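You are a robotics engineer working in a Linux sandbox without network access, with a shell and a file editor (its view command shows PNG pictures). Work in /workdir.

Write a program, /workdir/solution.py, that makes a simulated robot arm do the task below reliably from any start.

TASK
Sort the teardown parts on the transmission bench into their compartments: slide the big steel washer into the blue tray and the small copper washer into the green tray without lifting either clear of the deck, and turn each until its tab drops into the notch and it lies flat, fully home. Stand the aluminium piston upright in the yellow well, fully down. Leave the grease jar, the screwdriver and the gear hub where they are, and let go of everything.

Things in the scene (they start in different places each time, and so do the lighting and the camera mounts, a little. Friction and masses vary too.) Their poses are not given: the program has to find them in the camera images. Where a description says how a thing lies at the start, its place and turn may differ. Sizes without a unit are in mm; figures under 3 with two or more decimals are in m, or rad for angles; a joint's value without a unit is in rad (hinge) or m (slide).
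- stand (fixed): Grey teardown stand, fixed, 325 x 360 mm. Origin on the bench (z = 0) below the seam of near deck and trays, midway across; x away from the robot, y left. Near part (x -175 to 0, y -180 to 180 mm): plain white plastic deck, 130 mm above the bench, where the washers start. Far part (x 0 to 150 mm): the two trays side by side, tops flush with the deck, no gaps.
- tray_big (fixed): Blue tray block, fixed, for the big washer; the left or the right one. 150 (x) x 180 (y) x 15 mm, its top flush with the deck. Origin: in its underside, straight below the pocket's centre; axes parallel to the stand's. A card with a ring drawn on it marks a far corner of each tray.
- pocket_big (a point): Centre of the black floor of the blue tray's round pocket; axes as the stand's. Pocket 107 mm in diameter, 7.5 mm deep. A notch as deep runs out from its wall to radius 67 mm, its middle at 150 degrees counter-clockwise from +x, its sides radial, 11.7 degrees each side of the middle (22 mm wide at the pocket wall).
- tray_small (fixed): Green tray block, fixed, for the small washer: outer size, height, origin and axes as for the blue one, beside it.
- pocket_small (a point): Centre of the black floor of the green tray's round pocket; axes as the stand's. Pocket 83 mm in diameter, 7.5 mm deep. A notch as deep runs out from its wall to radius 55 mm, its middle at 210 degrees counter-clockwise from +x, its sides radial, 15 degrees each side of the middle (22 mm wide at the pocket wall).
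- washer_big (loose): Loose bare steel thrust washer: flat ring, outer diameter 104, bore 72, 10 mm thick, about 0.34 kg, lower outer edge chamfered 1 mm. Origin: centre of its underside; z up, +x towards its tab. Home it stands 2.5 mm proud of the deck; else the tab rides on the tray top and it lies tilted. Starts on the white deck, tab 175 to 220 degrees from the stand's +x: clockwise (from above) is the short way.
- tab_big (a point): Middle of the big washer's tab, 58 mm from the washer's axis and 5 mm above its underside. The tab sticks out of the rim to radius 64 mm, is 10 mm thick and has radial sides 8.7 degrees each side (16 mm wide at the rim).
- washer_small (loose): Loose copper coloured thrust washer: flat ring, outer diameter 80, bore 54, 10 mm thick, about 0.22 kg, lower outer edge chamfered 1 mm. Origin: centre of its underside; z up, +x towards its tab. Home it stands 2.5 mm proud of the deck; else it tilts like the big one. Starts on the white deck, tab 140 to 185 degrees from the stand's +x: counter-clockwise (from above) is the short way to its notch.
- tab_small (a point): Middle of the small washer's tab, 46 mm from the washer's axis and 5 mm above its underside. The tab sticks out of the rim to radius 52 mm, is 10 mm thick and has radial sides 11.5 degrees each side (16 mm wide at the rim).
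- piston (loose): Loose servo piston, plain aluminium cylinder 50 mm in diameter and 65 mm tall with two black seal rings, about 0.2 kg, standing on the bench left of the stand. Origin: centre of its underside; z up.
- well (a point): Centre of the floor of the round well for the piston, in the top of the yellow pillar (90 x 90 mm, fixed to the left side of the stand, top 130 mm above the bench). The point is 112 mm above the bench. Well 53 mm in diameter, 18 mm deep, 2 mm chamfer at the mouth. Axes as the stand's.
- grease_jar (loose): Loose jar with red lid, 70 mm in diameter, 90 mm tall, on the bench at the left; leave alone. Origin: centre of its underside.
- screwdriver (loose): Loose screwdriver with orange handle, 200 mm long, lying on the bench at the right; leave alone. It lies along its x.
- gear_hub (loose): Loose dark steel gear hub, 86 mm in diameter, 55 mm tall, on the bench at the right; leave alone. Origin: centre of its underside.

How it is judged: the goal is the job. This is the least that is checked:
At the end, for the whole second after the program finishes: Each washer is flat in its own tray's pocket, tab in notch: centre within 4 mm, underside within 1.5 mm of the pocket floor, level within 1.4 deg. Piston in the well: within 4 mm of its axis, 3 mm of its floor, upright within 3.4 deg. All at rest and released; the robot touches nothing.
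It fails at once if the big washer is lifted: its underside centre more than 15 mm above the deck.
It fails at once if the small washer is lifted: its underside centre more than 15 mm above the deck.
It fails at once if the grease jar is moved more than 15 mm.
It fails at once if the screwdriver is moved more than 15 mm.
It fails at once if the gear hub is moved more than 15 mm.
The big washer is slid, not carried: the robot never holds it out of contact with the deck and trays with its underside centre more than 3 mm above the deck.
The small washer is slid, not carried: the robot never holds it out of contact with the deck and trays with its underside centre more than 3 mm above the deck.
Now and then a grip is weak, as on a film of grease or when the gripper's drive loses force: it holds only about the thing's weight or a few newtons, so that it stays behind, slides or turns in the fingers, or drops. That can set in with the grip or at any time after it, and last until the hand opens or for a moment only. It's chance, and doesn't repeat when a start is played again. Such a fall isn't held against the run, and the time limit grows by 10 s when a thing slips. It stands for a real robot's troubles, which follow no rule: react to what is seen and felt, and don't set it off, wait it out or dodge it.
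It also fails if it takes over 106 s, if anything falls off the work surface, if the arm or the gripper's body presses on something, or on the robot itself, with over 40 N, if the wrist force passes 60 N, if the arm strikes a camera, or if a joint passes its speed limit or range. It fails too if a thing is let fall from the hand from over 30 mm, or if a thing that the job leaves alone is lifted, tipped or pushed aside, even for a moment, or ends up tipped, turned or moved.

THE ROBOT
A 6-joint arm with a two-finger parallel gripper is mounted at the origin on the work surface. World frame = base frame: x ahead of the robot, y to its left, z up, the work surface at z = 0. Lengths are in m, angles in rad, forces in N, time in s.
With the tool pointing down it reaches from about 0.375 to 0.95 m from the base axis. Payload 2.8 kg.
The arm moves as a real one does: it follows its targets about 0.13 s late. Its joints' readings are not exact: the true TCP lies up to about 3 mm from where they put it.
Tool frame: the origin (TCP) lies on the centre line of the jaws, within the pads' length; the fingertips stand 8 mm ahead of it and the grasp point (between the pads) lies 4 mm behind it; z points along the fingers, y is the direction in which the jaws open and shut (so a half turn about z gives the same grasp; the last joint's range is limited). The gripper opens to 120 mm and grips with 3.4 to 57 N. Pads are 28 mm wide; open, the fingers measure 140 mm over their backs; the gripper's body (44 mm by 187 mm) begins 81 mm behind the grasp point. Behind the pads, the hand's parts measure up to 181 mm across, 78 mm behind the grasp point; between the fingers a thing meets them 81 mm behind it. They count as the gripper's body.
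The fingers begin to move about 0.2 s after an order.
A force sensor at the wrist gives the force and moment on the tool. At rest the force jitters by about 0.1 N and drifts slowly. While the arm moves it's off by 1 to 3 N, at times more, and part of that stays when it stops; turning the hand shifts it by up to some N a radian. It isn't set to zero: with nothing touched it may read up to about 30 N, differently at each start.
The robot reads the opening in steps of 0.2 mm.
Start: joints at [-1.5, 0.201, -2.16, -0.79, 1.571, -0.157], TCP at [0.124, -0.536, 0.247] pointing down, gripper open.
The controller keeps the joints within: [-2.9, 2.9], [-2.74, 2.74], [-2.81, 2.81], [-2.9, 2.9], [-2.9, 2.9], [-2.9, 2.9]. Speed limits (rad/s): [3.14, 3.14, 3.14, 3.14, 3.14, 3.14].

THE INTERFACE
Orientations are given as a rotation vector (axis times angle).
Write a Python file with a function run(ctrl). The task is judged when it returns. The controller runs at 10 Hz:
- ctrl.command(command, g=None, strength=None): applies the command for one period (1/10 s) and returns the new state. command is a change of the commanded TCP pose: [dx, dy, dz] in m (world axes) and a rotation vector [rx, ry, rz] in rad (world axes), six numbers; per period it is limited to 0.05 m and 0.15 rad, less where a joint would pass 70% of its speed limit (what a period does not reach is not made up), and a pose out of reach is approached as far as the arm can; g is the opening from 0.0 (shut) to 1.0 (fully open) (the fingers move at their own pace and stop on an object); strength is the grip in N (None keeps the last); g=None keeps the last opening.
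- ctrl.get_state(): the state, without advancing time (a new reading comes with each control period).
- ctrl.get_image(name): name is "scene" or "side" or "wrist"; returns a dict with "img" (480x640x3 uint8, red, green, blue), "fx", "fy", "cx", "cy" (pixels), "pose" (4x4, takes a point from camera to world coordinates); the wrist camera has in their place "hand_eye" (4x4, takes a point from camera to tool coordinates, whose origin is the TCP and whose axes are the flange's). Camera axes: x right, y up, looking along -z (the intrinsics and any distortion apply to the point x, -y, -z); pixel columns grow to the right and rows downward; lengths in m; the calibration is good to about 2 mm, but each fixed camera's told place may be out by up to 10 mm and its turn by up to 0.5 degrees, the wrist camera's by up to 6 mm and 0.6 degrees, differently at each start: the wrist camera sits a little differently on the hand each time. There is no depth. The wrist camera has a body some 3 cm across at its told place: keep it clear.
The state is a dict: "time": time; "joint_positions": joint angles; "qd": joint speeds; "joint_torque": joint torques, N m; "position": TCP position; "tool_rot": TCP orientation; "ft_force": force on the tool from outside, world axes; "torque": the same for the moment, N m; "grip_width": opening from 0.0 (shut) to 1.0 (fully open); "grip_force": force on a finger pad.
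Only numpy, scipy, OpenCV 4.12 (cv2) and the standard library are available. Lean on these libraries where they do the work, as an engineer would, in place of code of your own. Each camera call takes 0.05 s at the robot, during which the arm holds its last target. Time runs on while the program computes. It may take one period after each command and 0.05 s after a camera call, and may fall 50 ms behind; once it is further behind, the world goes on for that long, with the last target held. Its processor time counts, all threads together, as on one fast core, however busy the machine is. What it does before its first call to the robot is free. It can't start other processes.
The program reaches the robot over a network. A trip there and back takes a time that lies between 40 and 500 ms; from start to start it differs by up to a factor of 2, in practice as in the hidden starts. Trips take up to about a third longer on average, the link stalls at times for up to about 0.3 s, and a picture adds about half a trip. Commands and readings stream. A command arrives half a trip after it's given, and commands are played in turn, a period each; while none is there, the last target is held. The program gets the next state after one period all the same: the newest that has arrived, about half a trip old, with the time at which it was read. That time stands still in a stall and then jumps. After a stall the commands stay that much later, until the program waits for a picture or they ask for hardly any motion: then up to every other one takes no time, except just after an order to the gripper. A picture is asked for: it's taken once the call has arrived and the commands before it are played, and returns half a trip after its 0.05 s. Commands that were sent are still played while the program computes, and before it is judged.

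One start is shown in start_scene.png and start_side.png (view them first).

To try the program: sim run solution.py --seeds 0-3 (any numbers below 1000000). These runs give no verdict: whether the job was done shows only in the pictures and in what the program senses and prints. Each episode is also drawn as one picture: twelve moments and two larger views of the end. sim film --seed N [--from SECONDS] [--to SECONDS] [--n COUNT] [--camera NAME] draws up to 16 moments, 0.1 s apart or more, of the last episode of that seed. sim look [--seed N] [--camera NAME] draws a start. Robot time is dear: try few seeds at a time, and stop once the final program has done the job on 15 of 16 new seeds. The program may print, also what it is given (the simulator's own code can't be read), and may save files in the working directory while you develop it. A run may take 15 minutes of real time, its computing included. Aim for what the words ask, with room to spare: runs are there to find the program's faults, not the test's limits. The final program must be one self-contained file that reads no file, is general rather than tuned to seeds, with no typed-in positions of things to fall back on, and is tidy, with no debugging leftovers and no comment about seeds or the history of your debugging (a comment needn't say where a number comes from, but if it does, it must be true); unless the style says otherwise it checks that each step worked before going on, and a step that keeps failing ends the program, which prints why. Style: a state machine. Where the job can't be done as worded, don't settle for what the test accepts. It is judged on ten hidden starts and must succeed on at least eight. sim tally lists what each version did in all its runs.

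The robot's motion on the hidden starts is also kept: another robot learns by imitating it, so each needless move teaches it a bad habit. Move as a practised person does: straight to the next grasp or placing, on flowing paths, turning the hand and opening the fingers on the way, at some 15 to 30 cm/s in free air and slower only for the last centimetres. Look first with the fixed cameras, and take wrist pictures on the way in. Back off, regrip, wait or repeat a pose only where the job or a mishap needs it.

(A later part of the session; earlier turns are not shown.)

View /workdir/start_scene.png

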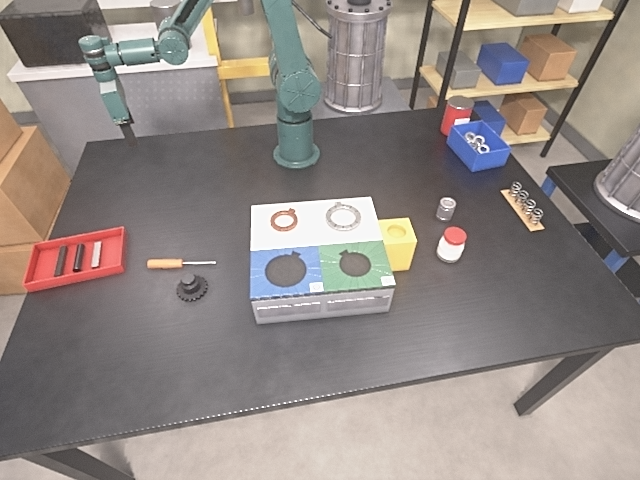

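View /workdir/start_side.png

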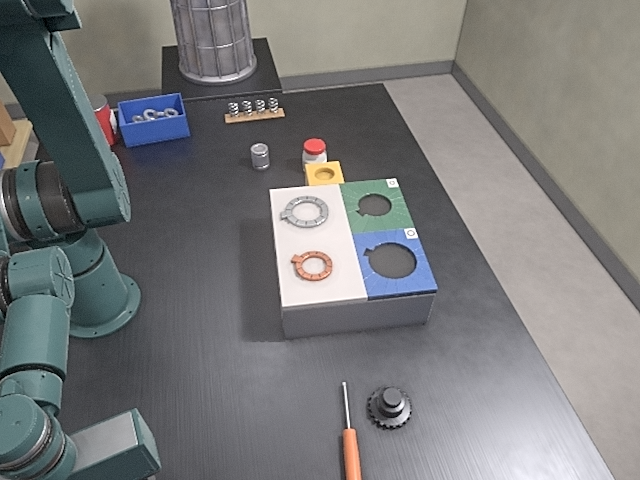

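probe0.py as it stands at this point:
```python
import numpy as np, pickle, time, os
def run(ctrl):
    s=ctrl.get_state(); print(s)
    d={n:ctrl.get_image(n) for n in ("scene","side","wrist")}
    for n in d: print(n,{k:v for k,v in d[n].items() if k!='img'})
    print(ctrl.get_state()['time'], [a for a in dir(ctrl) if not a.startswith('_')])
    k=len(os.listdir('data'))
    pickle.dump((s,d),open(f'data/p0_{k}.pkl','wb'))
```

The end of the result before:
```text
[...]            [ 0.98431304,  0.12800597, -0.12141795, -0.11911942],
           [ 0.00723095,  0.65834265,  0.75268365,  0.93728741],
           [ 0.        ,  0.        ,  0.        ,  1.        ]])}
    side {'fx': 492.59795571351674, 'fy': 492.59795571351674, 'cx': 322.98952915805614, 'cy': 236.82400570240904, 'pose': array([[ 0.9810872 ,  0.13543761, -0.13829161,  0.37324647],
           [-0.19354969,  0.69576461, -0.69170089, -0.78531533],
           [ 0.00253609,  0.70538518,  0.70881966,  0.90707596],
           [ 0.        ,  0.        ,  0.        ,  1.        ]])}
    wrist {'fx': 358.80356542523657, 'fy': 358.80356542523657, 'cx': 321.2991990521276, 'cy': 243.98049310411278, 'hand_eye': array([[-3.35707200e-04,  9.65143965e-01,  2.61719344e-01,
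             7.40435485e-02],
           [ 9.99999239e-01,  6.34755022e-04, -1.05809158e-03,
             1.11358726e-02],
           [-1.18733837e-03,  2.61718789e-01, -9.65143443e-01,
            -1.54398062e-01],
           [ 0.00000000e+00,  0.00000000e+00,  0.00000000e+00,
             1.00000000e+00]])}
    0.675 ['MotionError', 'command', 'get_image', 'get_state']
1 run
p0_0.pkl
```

```bash
cd /workdir; cat > probe0.py <<'E'
import numpy as np, pickle
def run(ctrl):
    s=ctrl.get_state()
    d={n:ctrl.get_image(n) for n in ("scene","side","wrist")}
    k=int(d['scene']['img'].sum())%100000
    print(k, ctrl.get_state()['time'], s['position'].round(4), s['joint_positions'].round(4), d['wrist']['hand_eye'][:3,3].round(4), d['wrist']['fx'],d['scene']['pose'][:3,3].round(3),d['side']['pose'][:3,3].round(3))
    pickle.dump((s,d),open(f'data/p0_{k}.pkl','wb'))
E
rm data/*; sim run probe0.py --seeds 0-15 > p0.log; grep -A1 printed p0.log | grep '\[' | tee p0.txt; i=0; for k in $(awk '{print $1}' p0.txt); do mv data/p0_$k.pkl data/s$i.pkl; i=$((i+1)); done
cat > v.py <<'E'
import pickle,numpy as np,cv2
def proj(c,P):
    T=np.linalg.inv(c['pose']);q=P@T[:3,:3].T+T[:3,3]
    return np.stack([c['cx']+c['fx']*q[...,0]/-q[...,2],c['cy']+c['fy']*q[...,1]/q[...,2]],-1)
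for cam in('scene','side'):
  O=[]
  for i in range(16):
    s,d=pickle.load(open(f'data/s{i}.pkl','rb'));c=d[cam]
    X,Y=np.meshgrid(np.linspace(.2,.85,390),np.linspace(-.35,.55,540),indexing='ij')
    uv=proj(c,np.stack([X,Y,0*X+.13],-1)).astype('f4')
    O.append(cv2.remap(c['img'],uv[...,0],uv[...,1],cv2.INTER_CUBIC)[...,::-1])
  cv2.imwrite(cam+'.png',np.vstack([np.hstack(O[i:i+4]) for i in range(0,16,4)]))
E
python3 v.py
```

View /workdir/scene.png

View /workdir/side.png

```text
    72441 0.675 [ 0.1239 -0.5315  0.2425] [-1.5004  0.2009 -2.1669 -0.7857  1.5708 -0.1574] [ 0.074   0.0111 -0.1544] 358.80356542523657 [ 1.235 -0.119  0.937] [ 0.373 -0.785  0.907]
    89601 0.6417 [ 0.1239 -0.5314  0.2424] [-1.5004  0.201  -2.167  -0.7857  1.5708 -0.1574] [ 0.074   0.0111 -0.1544] 358.80356542523657 [ 1.239 -0.139  0.895] [ 0.373 -0.771  0.922]
    37 0.525 [ 0.1239 -0.5314  0.2425] [-1.5004  0.201  -2.167  -0.7857  1.5708 -0.1574] [ 0.074   0.0111 -0.1544] 358.80356542523657 [ 1.253 -0.11   0.919] [ 0.37  -0.765  0.944]
    74810 0.8583 [ 0.1239 -0.5314  0.2424] [-1.5004  0.201  -2.167  -0.7857  1.5708 -0.1574] [ 0.074   0.0111 -0.1544] 358.80356542523657 [ 1.253 -0.124  0.921] [ 0.353 -0.758  0.91 ]
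    12597 0.7917 [ 0.1239 -0.5314  0.2424] [-1.5004  0.201  -2.167  -0.7857  1.5708 -0.1574] [ 0.074   0.0111 -0.1544] 358.80356542523657 [ 1.25  -0.1    0.924] [ 0.388 -0.8    0.937]
    44163 0.55 [ 0.1239 -0.5314  0.2425] [-1.5004  0.2009 -2.167  -0.7857  1.5708 -0.1574] [ 0.074   0.0111 -0.1544] 358.80356542523657 [ 1.243 -0.129  0.921] [ 0.354 -0.775  0.93 ]
    74142 0.8 [ 0.1239 -0.5314  0.2425] [-1.5004  0.2009 -2.167  -0.7857  1.5708 -0.1574] [ 0.074   0.0111 -0.1544] 358.80356542523657 [ 1.237 -0.122  0.929] [ 0.372 -0.781  0.923]
    21980 0.6333 [ 0.1239 -0.5314  0.2425] [-1.5004  0.201  -2.167  -0.7857  1.5708 -0.1574] [ 0.074   0.0111 -0.1544] 358.80356542523657 [ 1.228 -0.133  0.896] [ 0.354 -0.787  0.93 ]
    18720 0.5667 [ 0.1239 -0.5314  0.2424] [-1.5004  0.201  -2.167  -0.7857  1.5708 -0.1574] [ 0.074   0.0111 -0.1544] 358.80356542523657 [ 1.27  -0.118  0.895] [ 0.387 -0.786  0.948]
    15294 0.6667 [ 0.1239 -0.5314  0.2425] [-1.5004  0.2009 -2.1669 -0.7856  1.5708 -0.1574] [ 0.074   0.0111 -0.1544] 358.80356542523657 [ 1.24  -0.11   0.908] [ 0.386 -0.768  0.928]
    53740 0.65 [ 0.1239 -0.5314  0.2424] [-1.5004  0.201  -2.167  -0.7857  1.5708 -0.1574] [ 0.074   0.0111 -0.1544] 358.80356542523657 [ 1.238 -0.111  0.92 ] [ 0.39  -0.763  0.949]
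    8140 0.65 [ 0.1239 -0.5314  0.2424] [-1.5004  0.201  -2.167  -0.7857  1.5708 -0.1574] [ 0.074   0.0111 -0.1544] 358.80356542523657 [ 1.229 -0.102  0.919] [ 0.381 -0.788  0.954]
    22673 0.7167 [ 0.1239 -0.5314  0.2424] [-1.5004  0.201  -2.167  -0.7857  1.5708 -0.1574] [ 0.074   0.0111 -0.1544] 358.80356542523657 [ 1.24  -0.11   0.929] [ 0.355 -0.764  0.943]
    41722 0.7833 [ 0.1239 -0.5314  0.2425] [-1.5004  0.201  -2.167  -0.7857  1.5708 -0.1574] [ 0.074   0.0111 -0.1544] 358.80356542523657 [ 1.257 -0.115  0.925] [ 0.36  -0.779  0.941]
    6223 0.5917 [ 0.1239 -0.5314  0.2424] [-1.5004  0.201  -2.167  -0.7857  1.5708 -0.1574] [ 0.074   0.0111 -0.1544] 358.80356542523657 [ 1.252 -0.126  0.914] [ 0.364 -0.788  0.926]
    34609 0.7417 [ 0.1239 -0.5314  0.2424] [-1.5004  0.201  -2.167  -0.7857  1.5708 -0.1574] [ 0.074   0.0111 -0.1544] 358.80356542523657 [ 1.235 -0.143  0.904] [ 0.368 -0.772  0.938]
```

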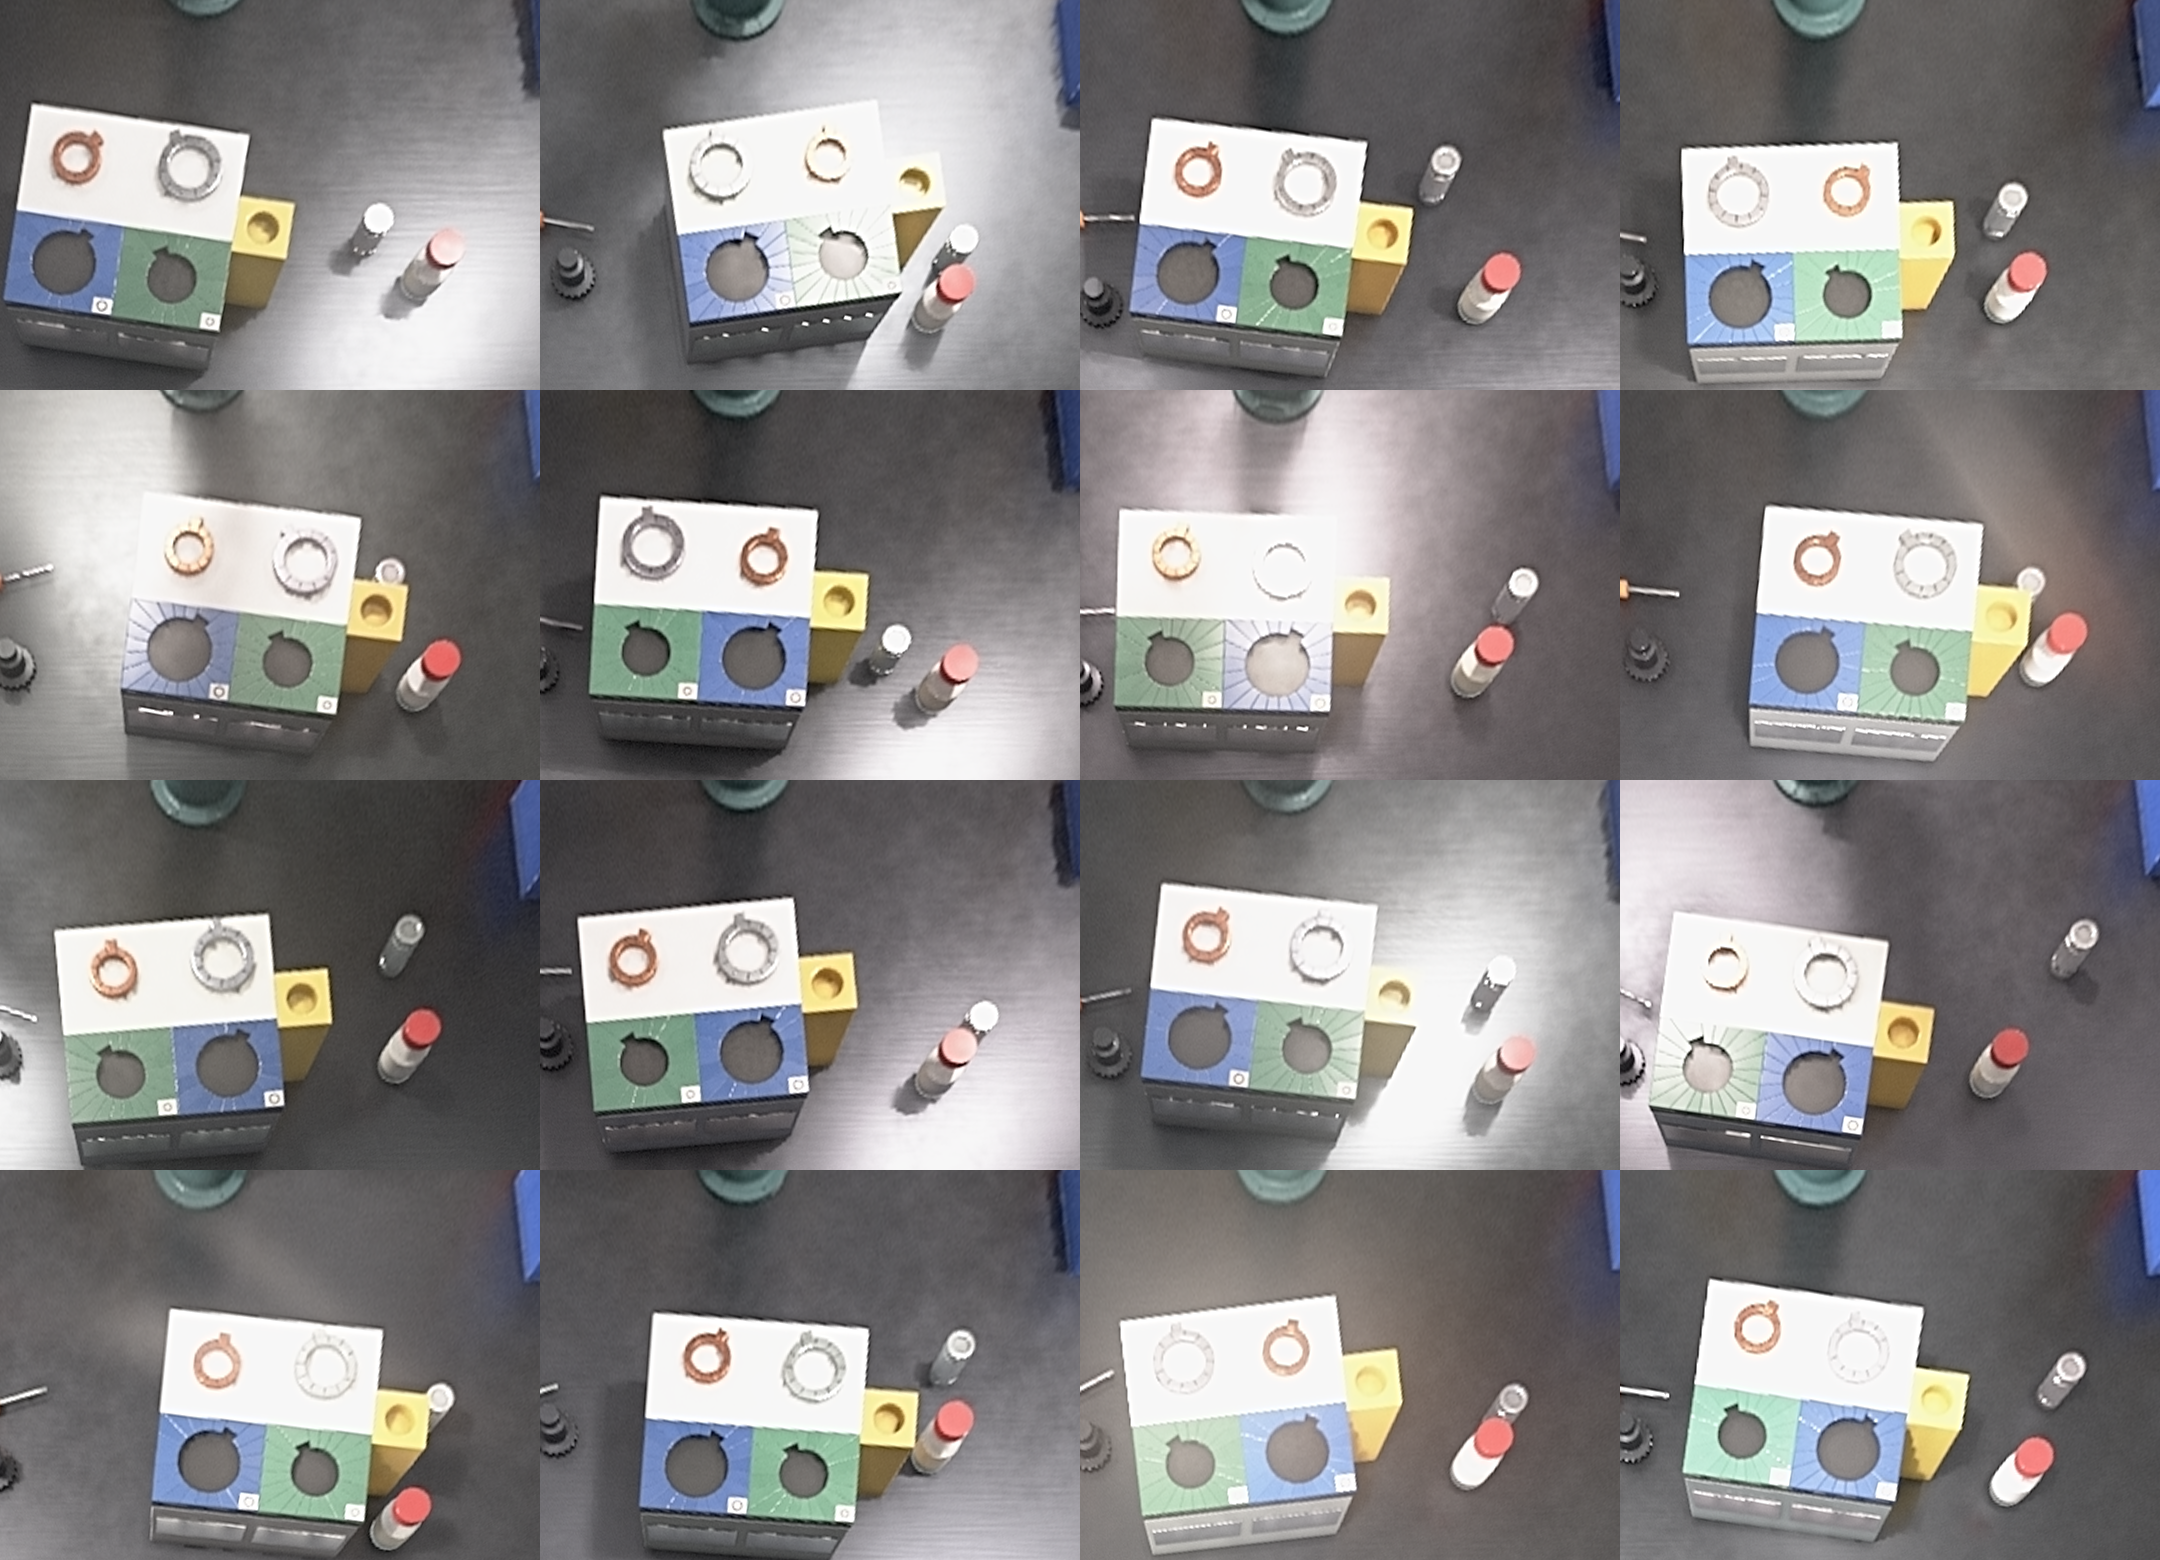

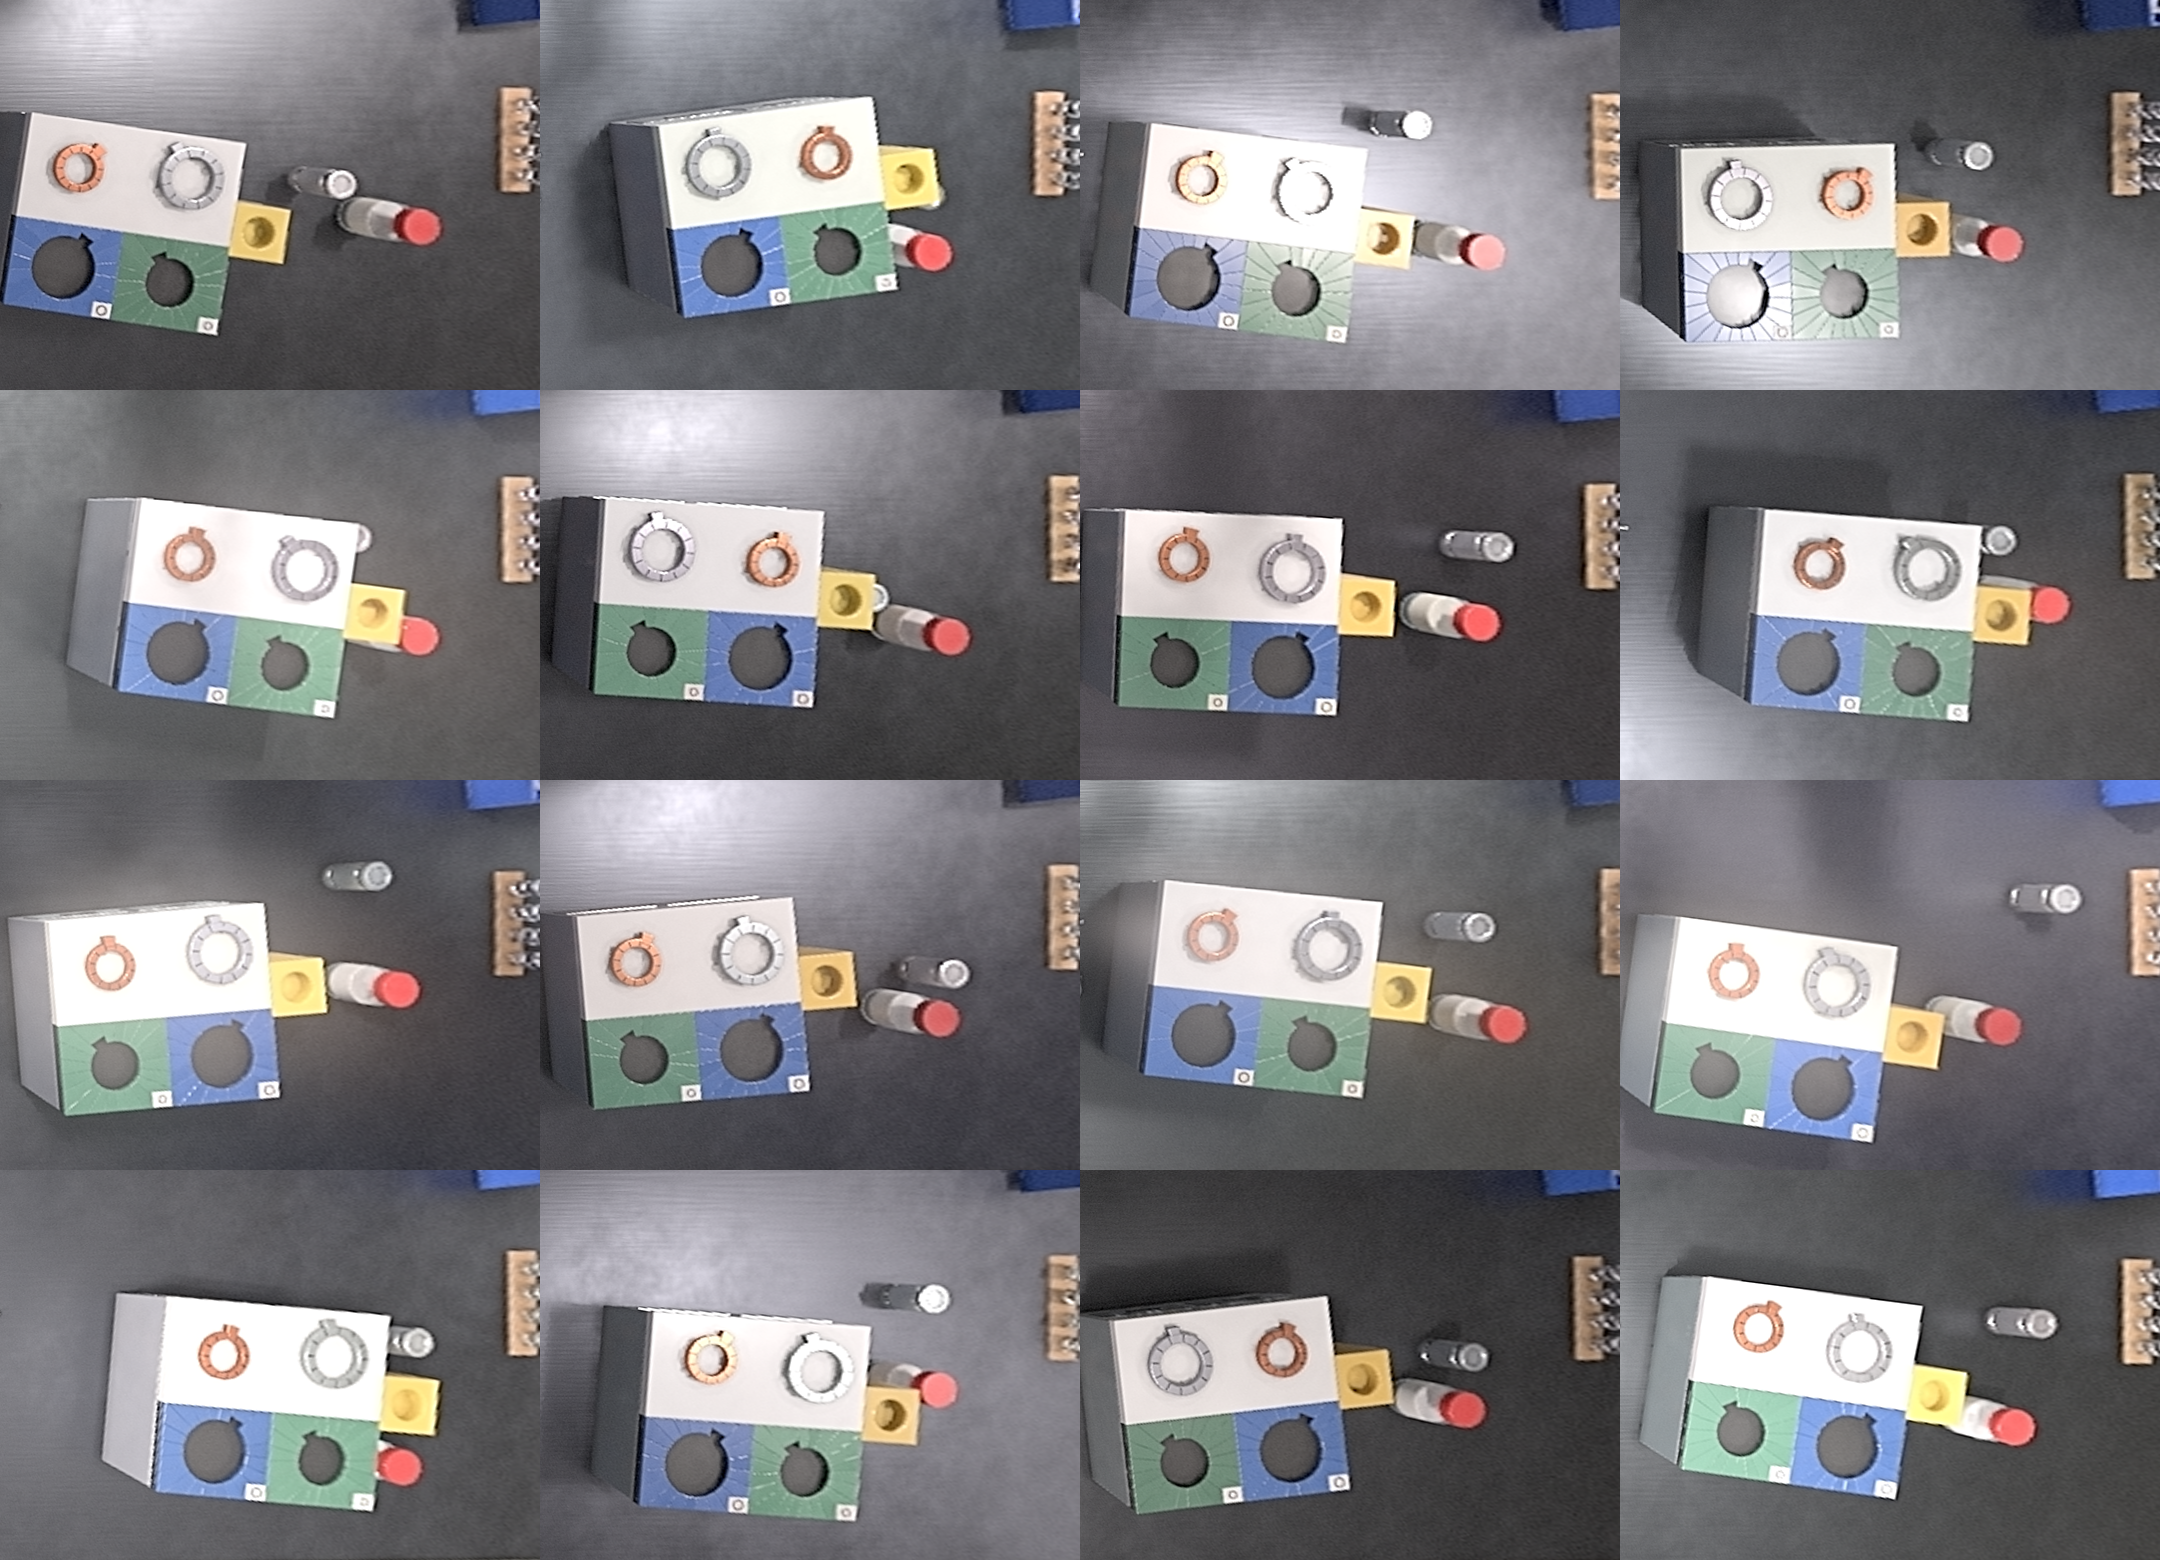

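```bash
cd /workdir; cat > probe1.py <<'E'
import numpy as np, pickle
from scipy.spatial.transform import Rotation as R
def run(ctrl):
    s=ctrl.get_state(); L=[]; P=[]
    p=s['position'].copy(); r=R.from_rotvec(s['tool_rot'])
    def down(y): return R.from_euler('z',y)*R.from_euler('x',np.pi)
    def go(q,y,T,g=None,st=None,lin=False):
        nonlocal p,r
        q=np.array(q);d=q-p;w=(down(y)*r.inv()).as_rotvec();n=int(T*10)
        u=np.linspace(0,1,n+1)
        if not lin:u=u*u*(3-2*u)
        for k in np.diff(u):
            s=ctrl.command(np.r_[d*k,w*k],g,st);p=p+d*k;L.append((p.copy(),s))
        r=down(y)
    def pic(tag,y):
        go(p,y,.3)
        c=ctrl.get_image('wrist');s=ctrl.get_state();P.append((tag,c,s))
        print(tag,round(s['time'],2),((s['position']-p)*1e3).round(1),s['ft_force'].round(1),round(s['grip_width']*120,1),s['grip_force'],np.degrees((R.from_rotvec(s['tool_rot'])*r.inv()).as_rotvec()).round(2))
    go([.473,-.224,.26],0,2.2,0.0);pic('high',0)
    go([.473,-.224,.18],0,.8);pic('mid',0)
    go([.473,-.224,.146],0,.6);pic('low',0)
    f0=L[-1][1]['ft_force'][2]
    for i in range(30):
        go(p-[0,0,.0005],0,.1);s=L[-1][1];print(round(p[2]*1e3,1),round(s['position'][2]*1e3,2),round(s['ft_force'][2]-f0,1))
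        if s['ft_force'][2]-f0>8:break
    pic('touch',0)
    go(p+[0,0,.005],0,.4);pic('up',0)
    go(p,0,1.0,.5,8);pic('exp',0)
    go(p+[0,.03,0],.6,1.0);pic('turn',.6)
    go(p,.6,.8,0.);go(p+[0,0,.04],.6,.5)
    go([.55,.1,.22],0,1.6,1.0);pic('well',0)
    go([.47,.26,.17],0,1.2,1.0);pic('piston',0)
    pickle.dump((L,P),open('data/p1.pkl','wb'))
E
sim run probe1.py --seeds 0; python3 -c "
import pickle,cv2,numpy as np
L,P=pickle.load(open('data/p1.pkl','rb'))
I=[p[1]['img'][...,::-1] for p in P]
cv2.imwrite('m.png',np.vstack([np.hstack(I[i:i+3]) for i in (0,3,6)]))
for p,s in L[:32]+L[-75:]: print(round(s['time'],2),(p*1e3).round(1),(s['position']*1e3).round(1),s['ft_force'].round(1),round(s['grip_width']*120,1),round(s['grip_force'],1))
"
```

View /workdir/m.png

```text
seed 0: ran (17.37 s)
  peaks (forces smoothed over 0.04 s; joint_speed as a share of its limit): {'wrist_N': 14.91, 'joint_speed': 0.36}
  printed:
    high 2.7 [ 0.  -4.5  4.1] [ 2.1  4.7 -8.3] 0.4 0.0 [-0.13 -0.65 -0.03]
    mid 4.07 [ 0.7 -4.5  4.5] [ 2.   4.8 -7.6] 0.4 0.0 [-0.11 -0.69  0.  ]
    low 5.23 [ 0.6 -4.4  4.4] [ 2.   4.5 -7.8] 0.4 0.0 [-0.12 -0.69  0.  ]
    145.5 150.33 0.2
    145.0 150.34 -0.1
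    144.5 150.22 0.1
    144.0 149.26 0.0
    143.5 148.72 0.2
    143.0 148.24 -0.1
    142.5 148.05 4.0
    142.0 147.97 6.3
    141.5 147.89 8.3
    touch 6.7 [ 1.8 -5.4  6.2] [-3.4  8.6  5.1] 0.4 6.5964101094868965 [-0.34 -0.92 -0.01]
    up 7.66 [-0.2 -3.9  2.9] [ 2.3  4.9 -8.3] 0.4 0.0 [-0.03 -0.58  0.  ]
    exp 9.22 [-0.2 -3.9  3.6] [ 2.4  4.6 -8.1] 59.9 0.0 [-0.05 -0.6  -0.  ]
    turn 10.8 [ 0.6 -4.7  4.3] [ 1.9  4.2 -8. ] 59.9 0.0 [ 0.24 -0.56 -0.  ]
    well 14.26 [ 0.1 -4.4  4.3] [ 1.8  4.5 -8.1] 120.1 0.0 [-0.06 -0.67 -0.01]
    piston 16.01 [ 0.6 -4.6  4.2] [ 2.2  4.8 -8. ] 120.1 0.0 [-0.12 -0.67 -0.04]
seed 0 drawn, picture: /workdir/pics/film_18_0.png
1 run
0.03 [ 126.  -529.6  242.6] [ 123.9 -531.5  242.5] [ 3.   4.9 -8.1] 120.1 0.0
0.13 [ 132.  -524.3  242.9] [ 123.9 -531.5  242.5] [ 2.5  4.6 -7.9] 120.1 0.0
0.23 [ 141.6 -515.9  243.4] [ 123.9 -531.6  243.2] [ 2.4  4.9 -8.5] 120.1 0.0
0.33 [ 154.3 -504.7  244. ] [ 127.6 -530.7  245.9] [ 1.9  4.4 -7.7] 112.0 0.0
0.43 [ 169.8 -491.   244.8] [ 135.5 -524.7  246.9] [ 2.   4.1 -7.7] 86.8 0.0
0.53 [ 187.6 -475.3  245.7] [ 146.8 -515.1  247.4] [ 2.3  5.5 -9.3] 58.6 0.0
0.63 [ 207.4 -457.9  246.7] [ 160.  -503.9  248.3] [ 1.8  5.2 -8.6] 30.0 0.0
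0.73 [ 228.8 -439.1  247.7] [ 176.1 -489.9  249.2] [ 1.4  4.1 -8.2] 5.5 0.0
0.83 [ 251.4 -419.2  248.9] [ 194.4 -473.9  250.2] [ 1.   4.1 -7.7] 0.6 0.0
0.93 [ 274.7 -398.6  250. ] [ 214.5 -456.2  251.3] [ 2.   4.3 -9.4] 0.4 0.0
1.03 [ 298.5 -377.7  251.2] [ 236.3 -437.3  252.6] [ 2.5  5.4 -7.2] 0.4 0.0
1.13 [ 322.2 -356.8  252.4] [ 259.1 -417.6  254.1] [ 2.7  5.4 -8.4] 0.4 0.0
1.24 [ 345.5 -336.3  253.6] [ 284.7 -395.8  255.9] [ 1.3  5.5 -8.2] 0.4 0.0
1.33 [ 368.1 -316.4  254.7] [ 306.7 -377.2  257.6] [ 0.9  5.  -8.4] 0.4 0.0
1.44 [ 389.5 -297.6  255.8] [ 332.4 -355.1  259.3] [ 2.4  3.3 -7.9] 0.4 0.0
1.53 [ 409.3 -280.1  256.8] [ 351.9 -334.2  258.2] [ 1.3  5.4 -8.9] 0.4 0.0
1.64 [ 427.1 -264.4  257.7] [ 375.1 -312.4  260.8] [ 2.5  4.8 -6.3] 0.4 0.0
1.73 [ 442.6 -250.8  258.5] [ 394.3 -296.1  263. ] [ 2.9  5.3 -8.1] 0.4 0.0
1.83 [ 455.3 -239.6  259.1] [ 413.2 -279.   263.8] [ 2.1  4.9 -8.2] 0.4 0.0
1.93 [ 464.9 -231.2  259.6] [ 430.2 -264.   264.7] [ 3.1  4.9 -7.6] 0.4 0.0
2.02 [ 470.9 -225.8  259.9] [ 443.6 -251.9  265.3] [ 2.7  5.1 -8.5] 0.4 0.0
2.14 [ 473. -224.  260.] [ 457.3 -239.8  265.9] [ 1.7  5.7 -7.9] 0.4 0.0
2.23 [ 473. -224.  260.] [ 465.4 -233.5  265.6] [ 2.   5.2 -7.9] 0.4 0.0
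2.33 [ 473. -224.  260.] [ 470.5 -229.8  265. ] [ 2.5  5.4 -8.1] 0.4 0.0
2.43 [ 473. -224.  260.] [ 472.4 -228.5  264.4] [ 2.   4.6 -8.4] 0.4 0.0
2.81 [ 473.  -224.   256.6] [ 473.1 -228.5  264.1] [ 2.   4.6 -8.1] 0.4 0.0
2.9 [ 473.  -224.   247.5] [ 473.2 -228.5  264. ] [ 2.1  4.4 -8. ] 0.4 0.0
3.0 [ 473.  -224.   234.7] [ 473.2 -228.2  262.1] [ 1.5  4.1 -8.1] 0.4 0.0
3.1 [ 473. -224.  220.] [ 475.8 -230.1  258.8] [ 2.8  4.6 -6.5] 0.4 0.0
3.2 [ 473.  -224.   205.3] [ 475.  -229.5  247.6] [ 1.4  4.1 -8. ] 0.4 0.0
3.3 [ 473.  -224.   192.5] [ 474.9 -229.5  234.2] [ 2.2  4.2 -8.2] 0.4 0.0
3.41 [ 473.  -224.   183.4] [ 475.1 -229.5  219.3] [ 1.3  4.2 -7.6] 0.4 0.0
7.3 [ 473.  -224.   146.5] [ 474.3 -229.1  148.1] [ 3.5  3.6 -6. ] 0.4 1.1
7.4 [ 473.  -224.   146.5] [ 473.4 -228.4  148.2] [ 3.   3.9 -6.4] 0.4 0.7
7.76 [ 473.  -224.   146.5] [ 472.9 -227.9  149.8] [ 2.4  4.9 -8.3] 0.4 0.0
7.86 [ 473.  -224.   146.5] [ 472.9 -227.9  150. ] [ 2.3  4.7 -8.2] 0.4 0.0
7.96 [ 473.  -224.   146.5] [ 472.9 -227.9  150.1] [ 2.3  4.7 -8.2] 0.4 0.0
8.06 [ 473.  -224.   146.5] [ 472.9 -227.9  150.1] [ 2.5  4.7 -8.4] 8.4 0.0
8.16 [ 473.  -224.   146.5] [ 472.8 -227.9  150.1] [ 2.4  4.7 -8.2] 33.7 0.0
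8.26 [ 473.  -224.   146.5] [ 472.8 -227.9  150.1] [ 2.7  4.8 -8.1] 55.6 0.0
8.37 [ 473.  -224.   146.5] [ 472.8 -227.9  150.1] [ 2.4  4.7 -8.4] 59.5 0.0
8.46 [ 473.  -224.   146.5] [ 472.8 -227.9  150.2] [ 2.5  4.9 -8.2] 59.9 0.0
8.56 [ 473.  -224.   146.5] [ 472.8 -227.9  150.1] [ 2.6  4.9 -8.1] 59.9 0.0
8.66 [ 473.  -224.   146.5] [ 472.8 -227.9  150.1] [ 2.3  4.8 -8.4] 59.9 0.0
8.76 [ 473.  -224.   146.5] [ 472.8 -227.9  150.1] [ 2.4  4.9 -8.2] 59.9 0.0
8.86 [ 473.  -224.   146.5] [ 472.8 -227.9  150.1] [ 2.5  4.7 -8.4] 59.9 0.0
8.96 [ 473.  -224.   146.5] [ 472.8 -227.9  150.1] [ 2.7  4.8 -8.2] 59.9 0.0
9.32 [ 473.  -223.2  146.5] [ 472.8 -227.9  150.1] [ 2.4  4.7 -8.4] 59.9 0.0
9.42 [ 473.  -220.9  146.5] [ 472.8 -227.9  150.1] [ 2.4  4.7 -8.3] 59.9 0.0
9.45 [ 473.  -217.5  146.5] [ 472.8 -227.9  150.1] [ 2.4  4.7 -8.2] 59.9 0.0
9.62 [ 473.  -213.4  146.5] [ 473.6 -226.6  150.7] [ 2.6  4.5 -7.9] 59.9 0.0
9.72 [ 473.  -209.   146.5] [ 474.4 -225.4  151.4] [ 1.4  4.2 -8.7] 59.9 0.0
9.82 [ 473.  -204.6  146.5] [ 475.9 -223.4  152.5] [ 2.3  4.4 -8.4] 59.9 0.0
9.92 [ 473.  -200.5  146.5] [ 476.  -219.7  152.6] [ 1.9  4.8 -8.4] 59.9 0.0
10.02 [ 473.  -197.1  146.5] [ 475.6 -215.2  152.2] [ 1.4  5.  -8.8] 59.9 0.0
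10.12 [ 473.  -194.8  146.5] [ 475.3 -210.8  152. ] [ 2.9  4.3 -8.6] 59.9 0.0
10.21 [ 473.  -194.   146.5] [ 475.1 -207.1  151.8] [ 1.4  4.7 -8.4] 59.9 0.0
10.32 [ 473.  -194.   146.5] [ 474.9 -203.5  151.7] [ 1.9  3.8 -8. ] 59.9 0.0
10.42 [ 473.  -194.   146.5] [ 474.8 -201.4  151.5] [ 1.9  4.5 -7.7] 59.9 0.0
10.52 [ 473.  -194.   146.5] [ 474.7 -200.1  151.6] [ 2.1  4.4 -8. ] 59.9 0.0
10.9 [ 473.  -194.   146.5] [ 473.5 -198.6  150.7] [ 2.2  4.4 -7.7] 59.9 0.0
11.0 [ 473.  -194.   146.5] [ 473.4 -198.5  150.7] [ 2.3  4.3 -8.1] 59.9 0.0
11.1 [ 473.  -194.   146.5] [ 473.4 -198.4  150.7] [ 2.1  4.  -7.9] 59.9 0.0
11.21 [ 473.  -194.   146.5] [ 473.4 -198.4  150.7] [ 2.1  4.3 -8.1] 50.3 0.0
11.3 [ 473.  -194.   146.5] [ 473.4 -198.4  150.7] [ 2.1  4.2 -7.9] 26.6 0.0
11.4 [ 473.  -194.   146.5] [ 473.4 -198.4  150.7] [ 1.9  4.1 -7.7] 4.5 0.0
11.51 [ 473.  -194.   146.5] [ 473.4 -198.4  150.7] [ 2.   4.2 -8.1] 0.4 0.0
11.6 [ 473.  -194.   146.5] [ 473.4 -198.4  150.7] [ 1.9  4.2 -8. ] 0.4 0.0
11.7 [ 473.  -194.   150.7] [ 473.4 -198.4  150.7] [ 2.   4.2 -8.2] 0.4 0.0
11.79 [ 473.  -194.   160.6] [ 473.4 -198.4  150.7] [ 2.2  4.3 -8.4] 0.4 0.0
11.9 [ 473.  -194.   172.4] [ 473.7 -198.6  152.8] [ 2.7  4.  -8.3] 0.4 0.0
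12.0 [ 473.  -194.   182.3] [ 471.6 -197.2  157.8] [ 2.1  4.1 -9.2] 0.4 0.0
12.1 [ 473.  -194.   186.5] [ 470.5 -196.5  167.3] [ 1.9  4.4 -8.9] 0.4 0.0
12.2 [ 473.9 -190.7  186.9] [ 471.2 -197.   178.7] [ 2.2  3.9 -7.3] 0.4 0.0
12.3 [ 476.3 -181.4  187.9] [ 471.7 -197.3  186.5] [ 1.6  4.6 -8.1] 0.4 0.0
12.41 [ 480.1 -166.9  189.6] [ 472.8 -195.8  189.8] [ 1.3  4.  -8.1] 0.4 0.0
12.5 [ 485.  -148.1  191.7] [ 474.4 -190.   190.4] [ 1.8  4.5 -8.4] 8.4 0.0
12.6 [ 490.9 -125.8  194.3] [ 478.6 -179.4  192.6] [ 2.2  4.5 -7.6] 33.7 0.0
12.71 [ 497.4 -101.   197.1] [ 484.6 -162.5  195.7] [ 1.6  3.  -7.7] 64.2 0.0
12.8 [504.3 -74.4 200.1] [ 490.  -144.2  198.2] [ 1.4  4.3 -8. ] 90.5 0.0
12.9 [511.5 -47.  203.2] [ 495.5 -120.5  200.3] [ 1.8  4.1 -8.5] 114.6 0.0
13.0 [518.7 -19.6 206.4] [499.8 -94.  201.2] [ 1.8  3.4 -8.3] 119.3 0.0
13.1 [525.6   7.  209.4] [506.8 -67.1 204.2] [ 2.4  5.1 -8.5] 119.9 0.0
13.19 [532.1  31.8 212.2] [513.4 -42.  207.1] [ 2.3  4.8 -7.8] 120.1 0.0
13.3 [538.   54.1 214.8] [521.1 -12.9 211.8] [ 3.   4.4 -9. ] 120.1 0.0
13.4 [542.9  72.9 216.9] [528.4  12.8 217.3] [ 2.3  4.7 -7.9] 120.1 0.0
13.5 [546.7  87.4 218.6] [534.5  36.6 220.5] [ 1.6  5.1 -8.3] 120.1 0.0
13.6 [549.1  96.7 219.6] [539.7  57.5 222.8] [ 1.9  5.  -8.9] 120.1 0.0
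13.7 [550. 100. 220.] [544.1  74.7 224.7] [ 2.2  4.7 -8.2] 120.1 0.0
13.8 [550. 100. 220.] [547.2  87.2 226.1] [ 1.7  4.1 -7.3] 120.1 0.0
13.9 [550. 100. 220.] [549.   94.  226.8] [ 1.6  4.8 -7.6] 120.1 0.0
14.0 [550. 100. 220.] [549.7  95.8 225.9] [ 1.9  5.  -7.7] 120.1 0.0
14.36 [548.4 103.1 219. ] [550.2  95.5 224.2] [ 1.8  4.6 -8.1] 120.1 0.0
14.45 [544.1 111.9 216.3] [550.3  95.5 224.1] [ 1.8  4.4 -7.9] 120.1 0.0
14.56 [537.5 125.  212.2] [549.9  97.5 223.9] [ 2.   3.8 -7.9] 120.1 0.0
14.66 [529.3 141.5 207. ] [548.5 103.6 223.4] [ 2.1  4.2 -7.8] 120.1 0.0
14.76 [519.9 160.2 201.2] [543.1 113.8 219.9] [ 2.2  4.1 -7.7] 120.1 0.0
14.86 [510. 180. 195.] [535.1 128.1 214.5] [ 1.5  3.8 -8.7] 120.1 0.0
14.97 [500.1 199.8 188.8] [525.4 147.  208.5] [ 1.6  4.3 -7.4] 120.1 0.0
15.06 [490.7 218.5 183. ] [516.8 164.4 203.1] [ 1.8  4.8 -7.4] 120.1 0.0
15.16 [482.5 235.  177.8] [507.  184.1 196.9] [ 1.3  5.  -8.3] 120.1 0.0
15.26 [475.9 248.1 173.7] [497.3 203.4 190.9] [ 1.7  4.5 -8.5] 120.1 0.0
15.36 [471.6 256.9 171. ] [488.4 221.1 185.3] [ 2.4  4.1 -8.6] 120.1 0.0
15.46 [470. 260. 170.] [480.7 236.2 180.5] [ 2.3  5.6 -7.5] 120.1 0.0
15.56 [470. 260. 170.] [475.  247.2 177. ] [ 2.   4.1 -8. ] 120.1 0.0
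15.66 [470. 260. 170.] [471.6 253.4 174.8] [ 2.8  4.7 -8.7] 120.1 0.0
15.77 [470. 260. 170.] [470.7 255.3 174.3] [ 2.4  4.6 -7.9] 120.1 0.0
```

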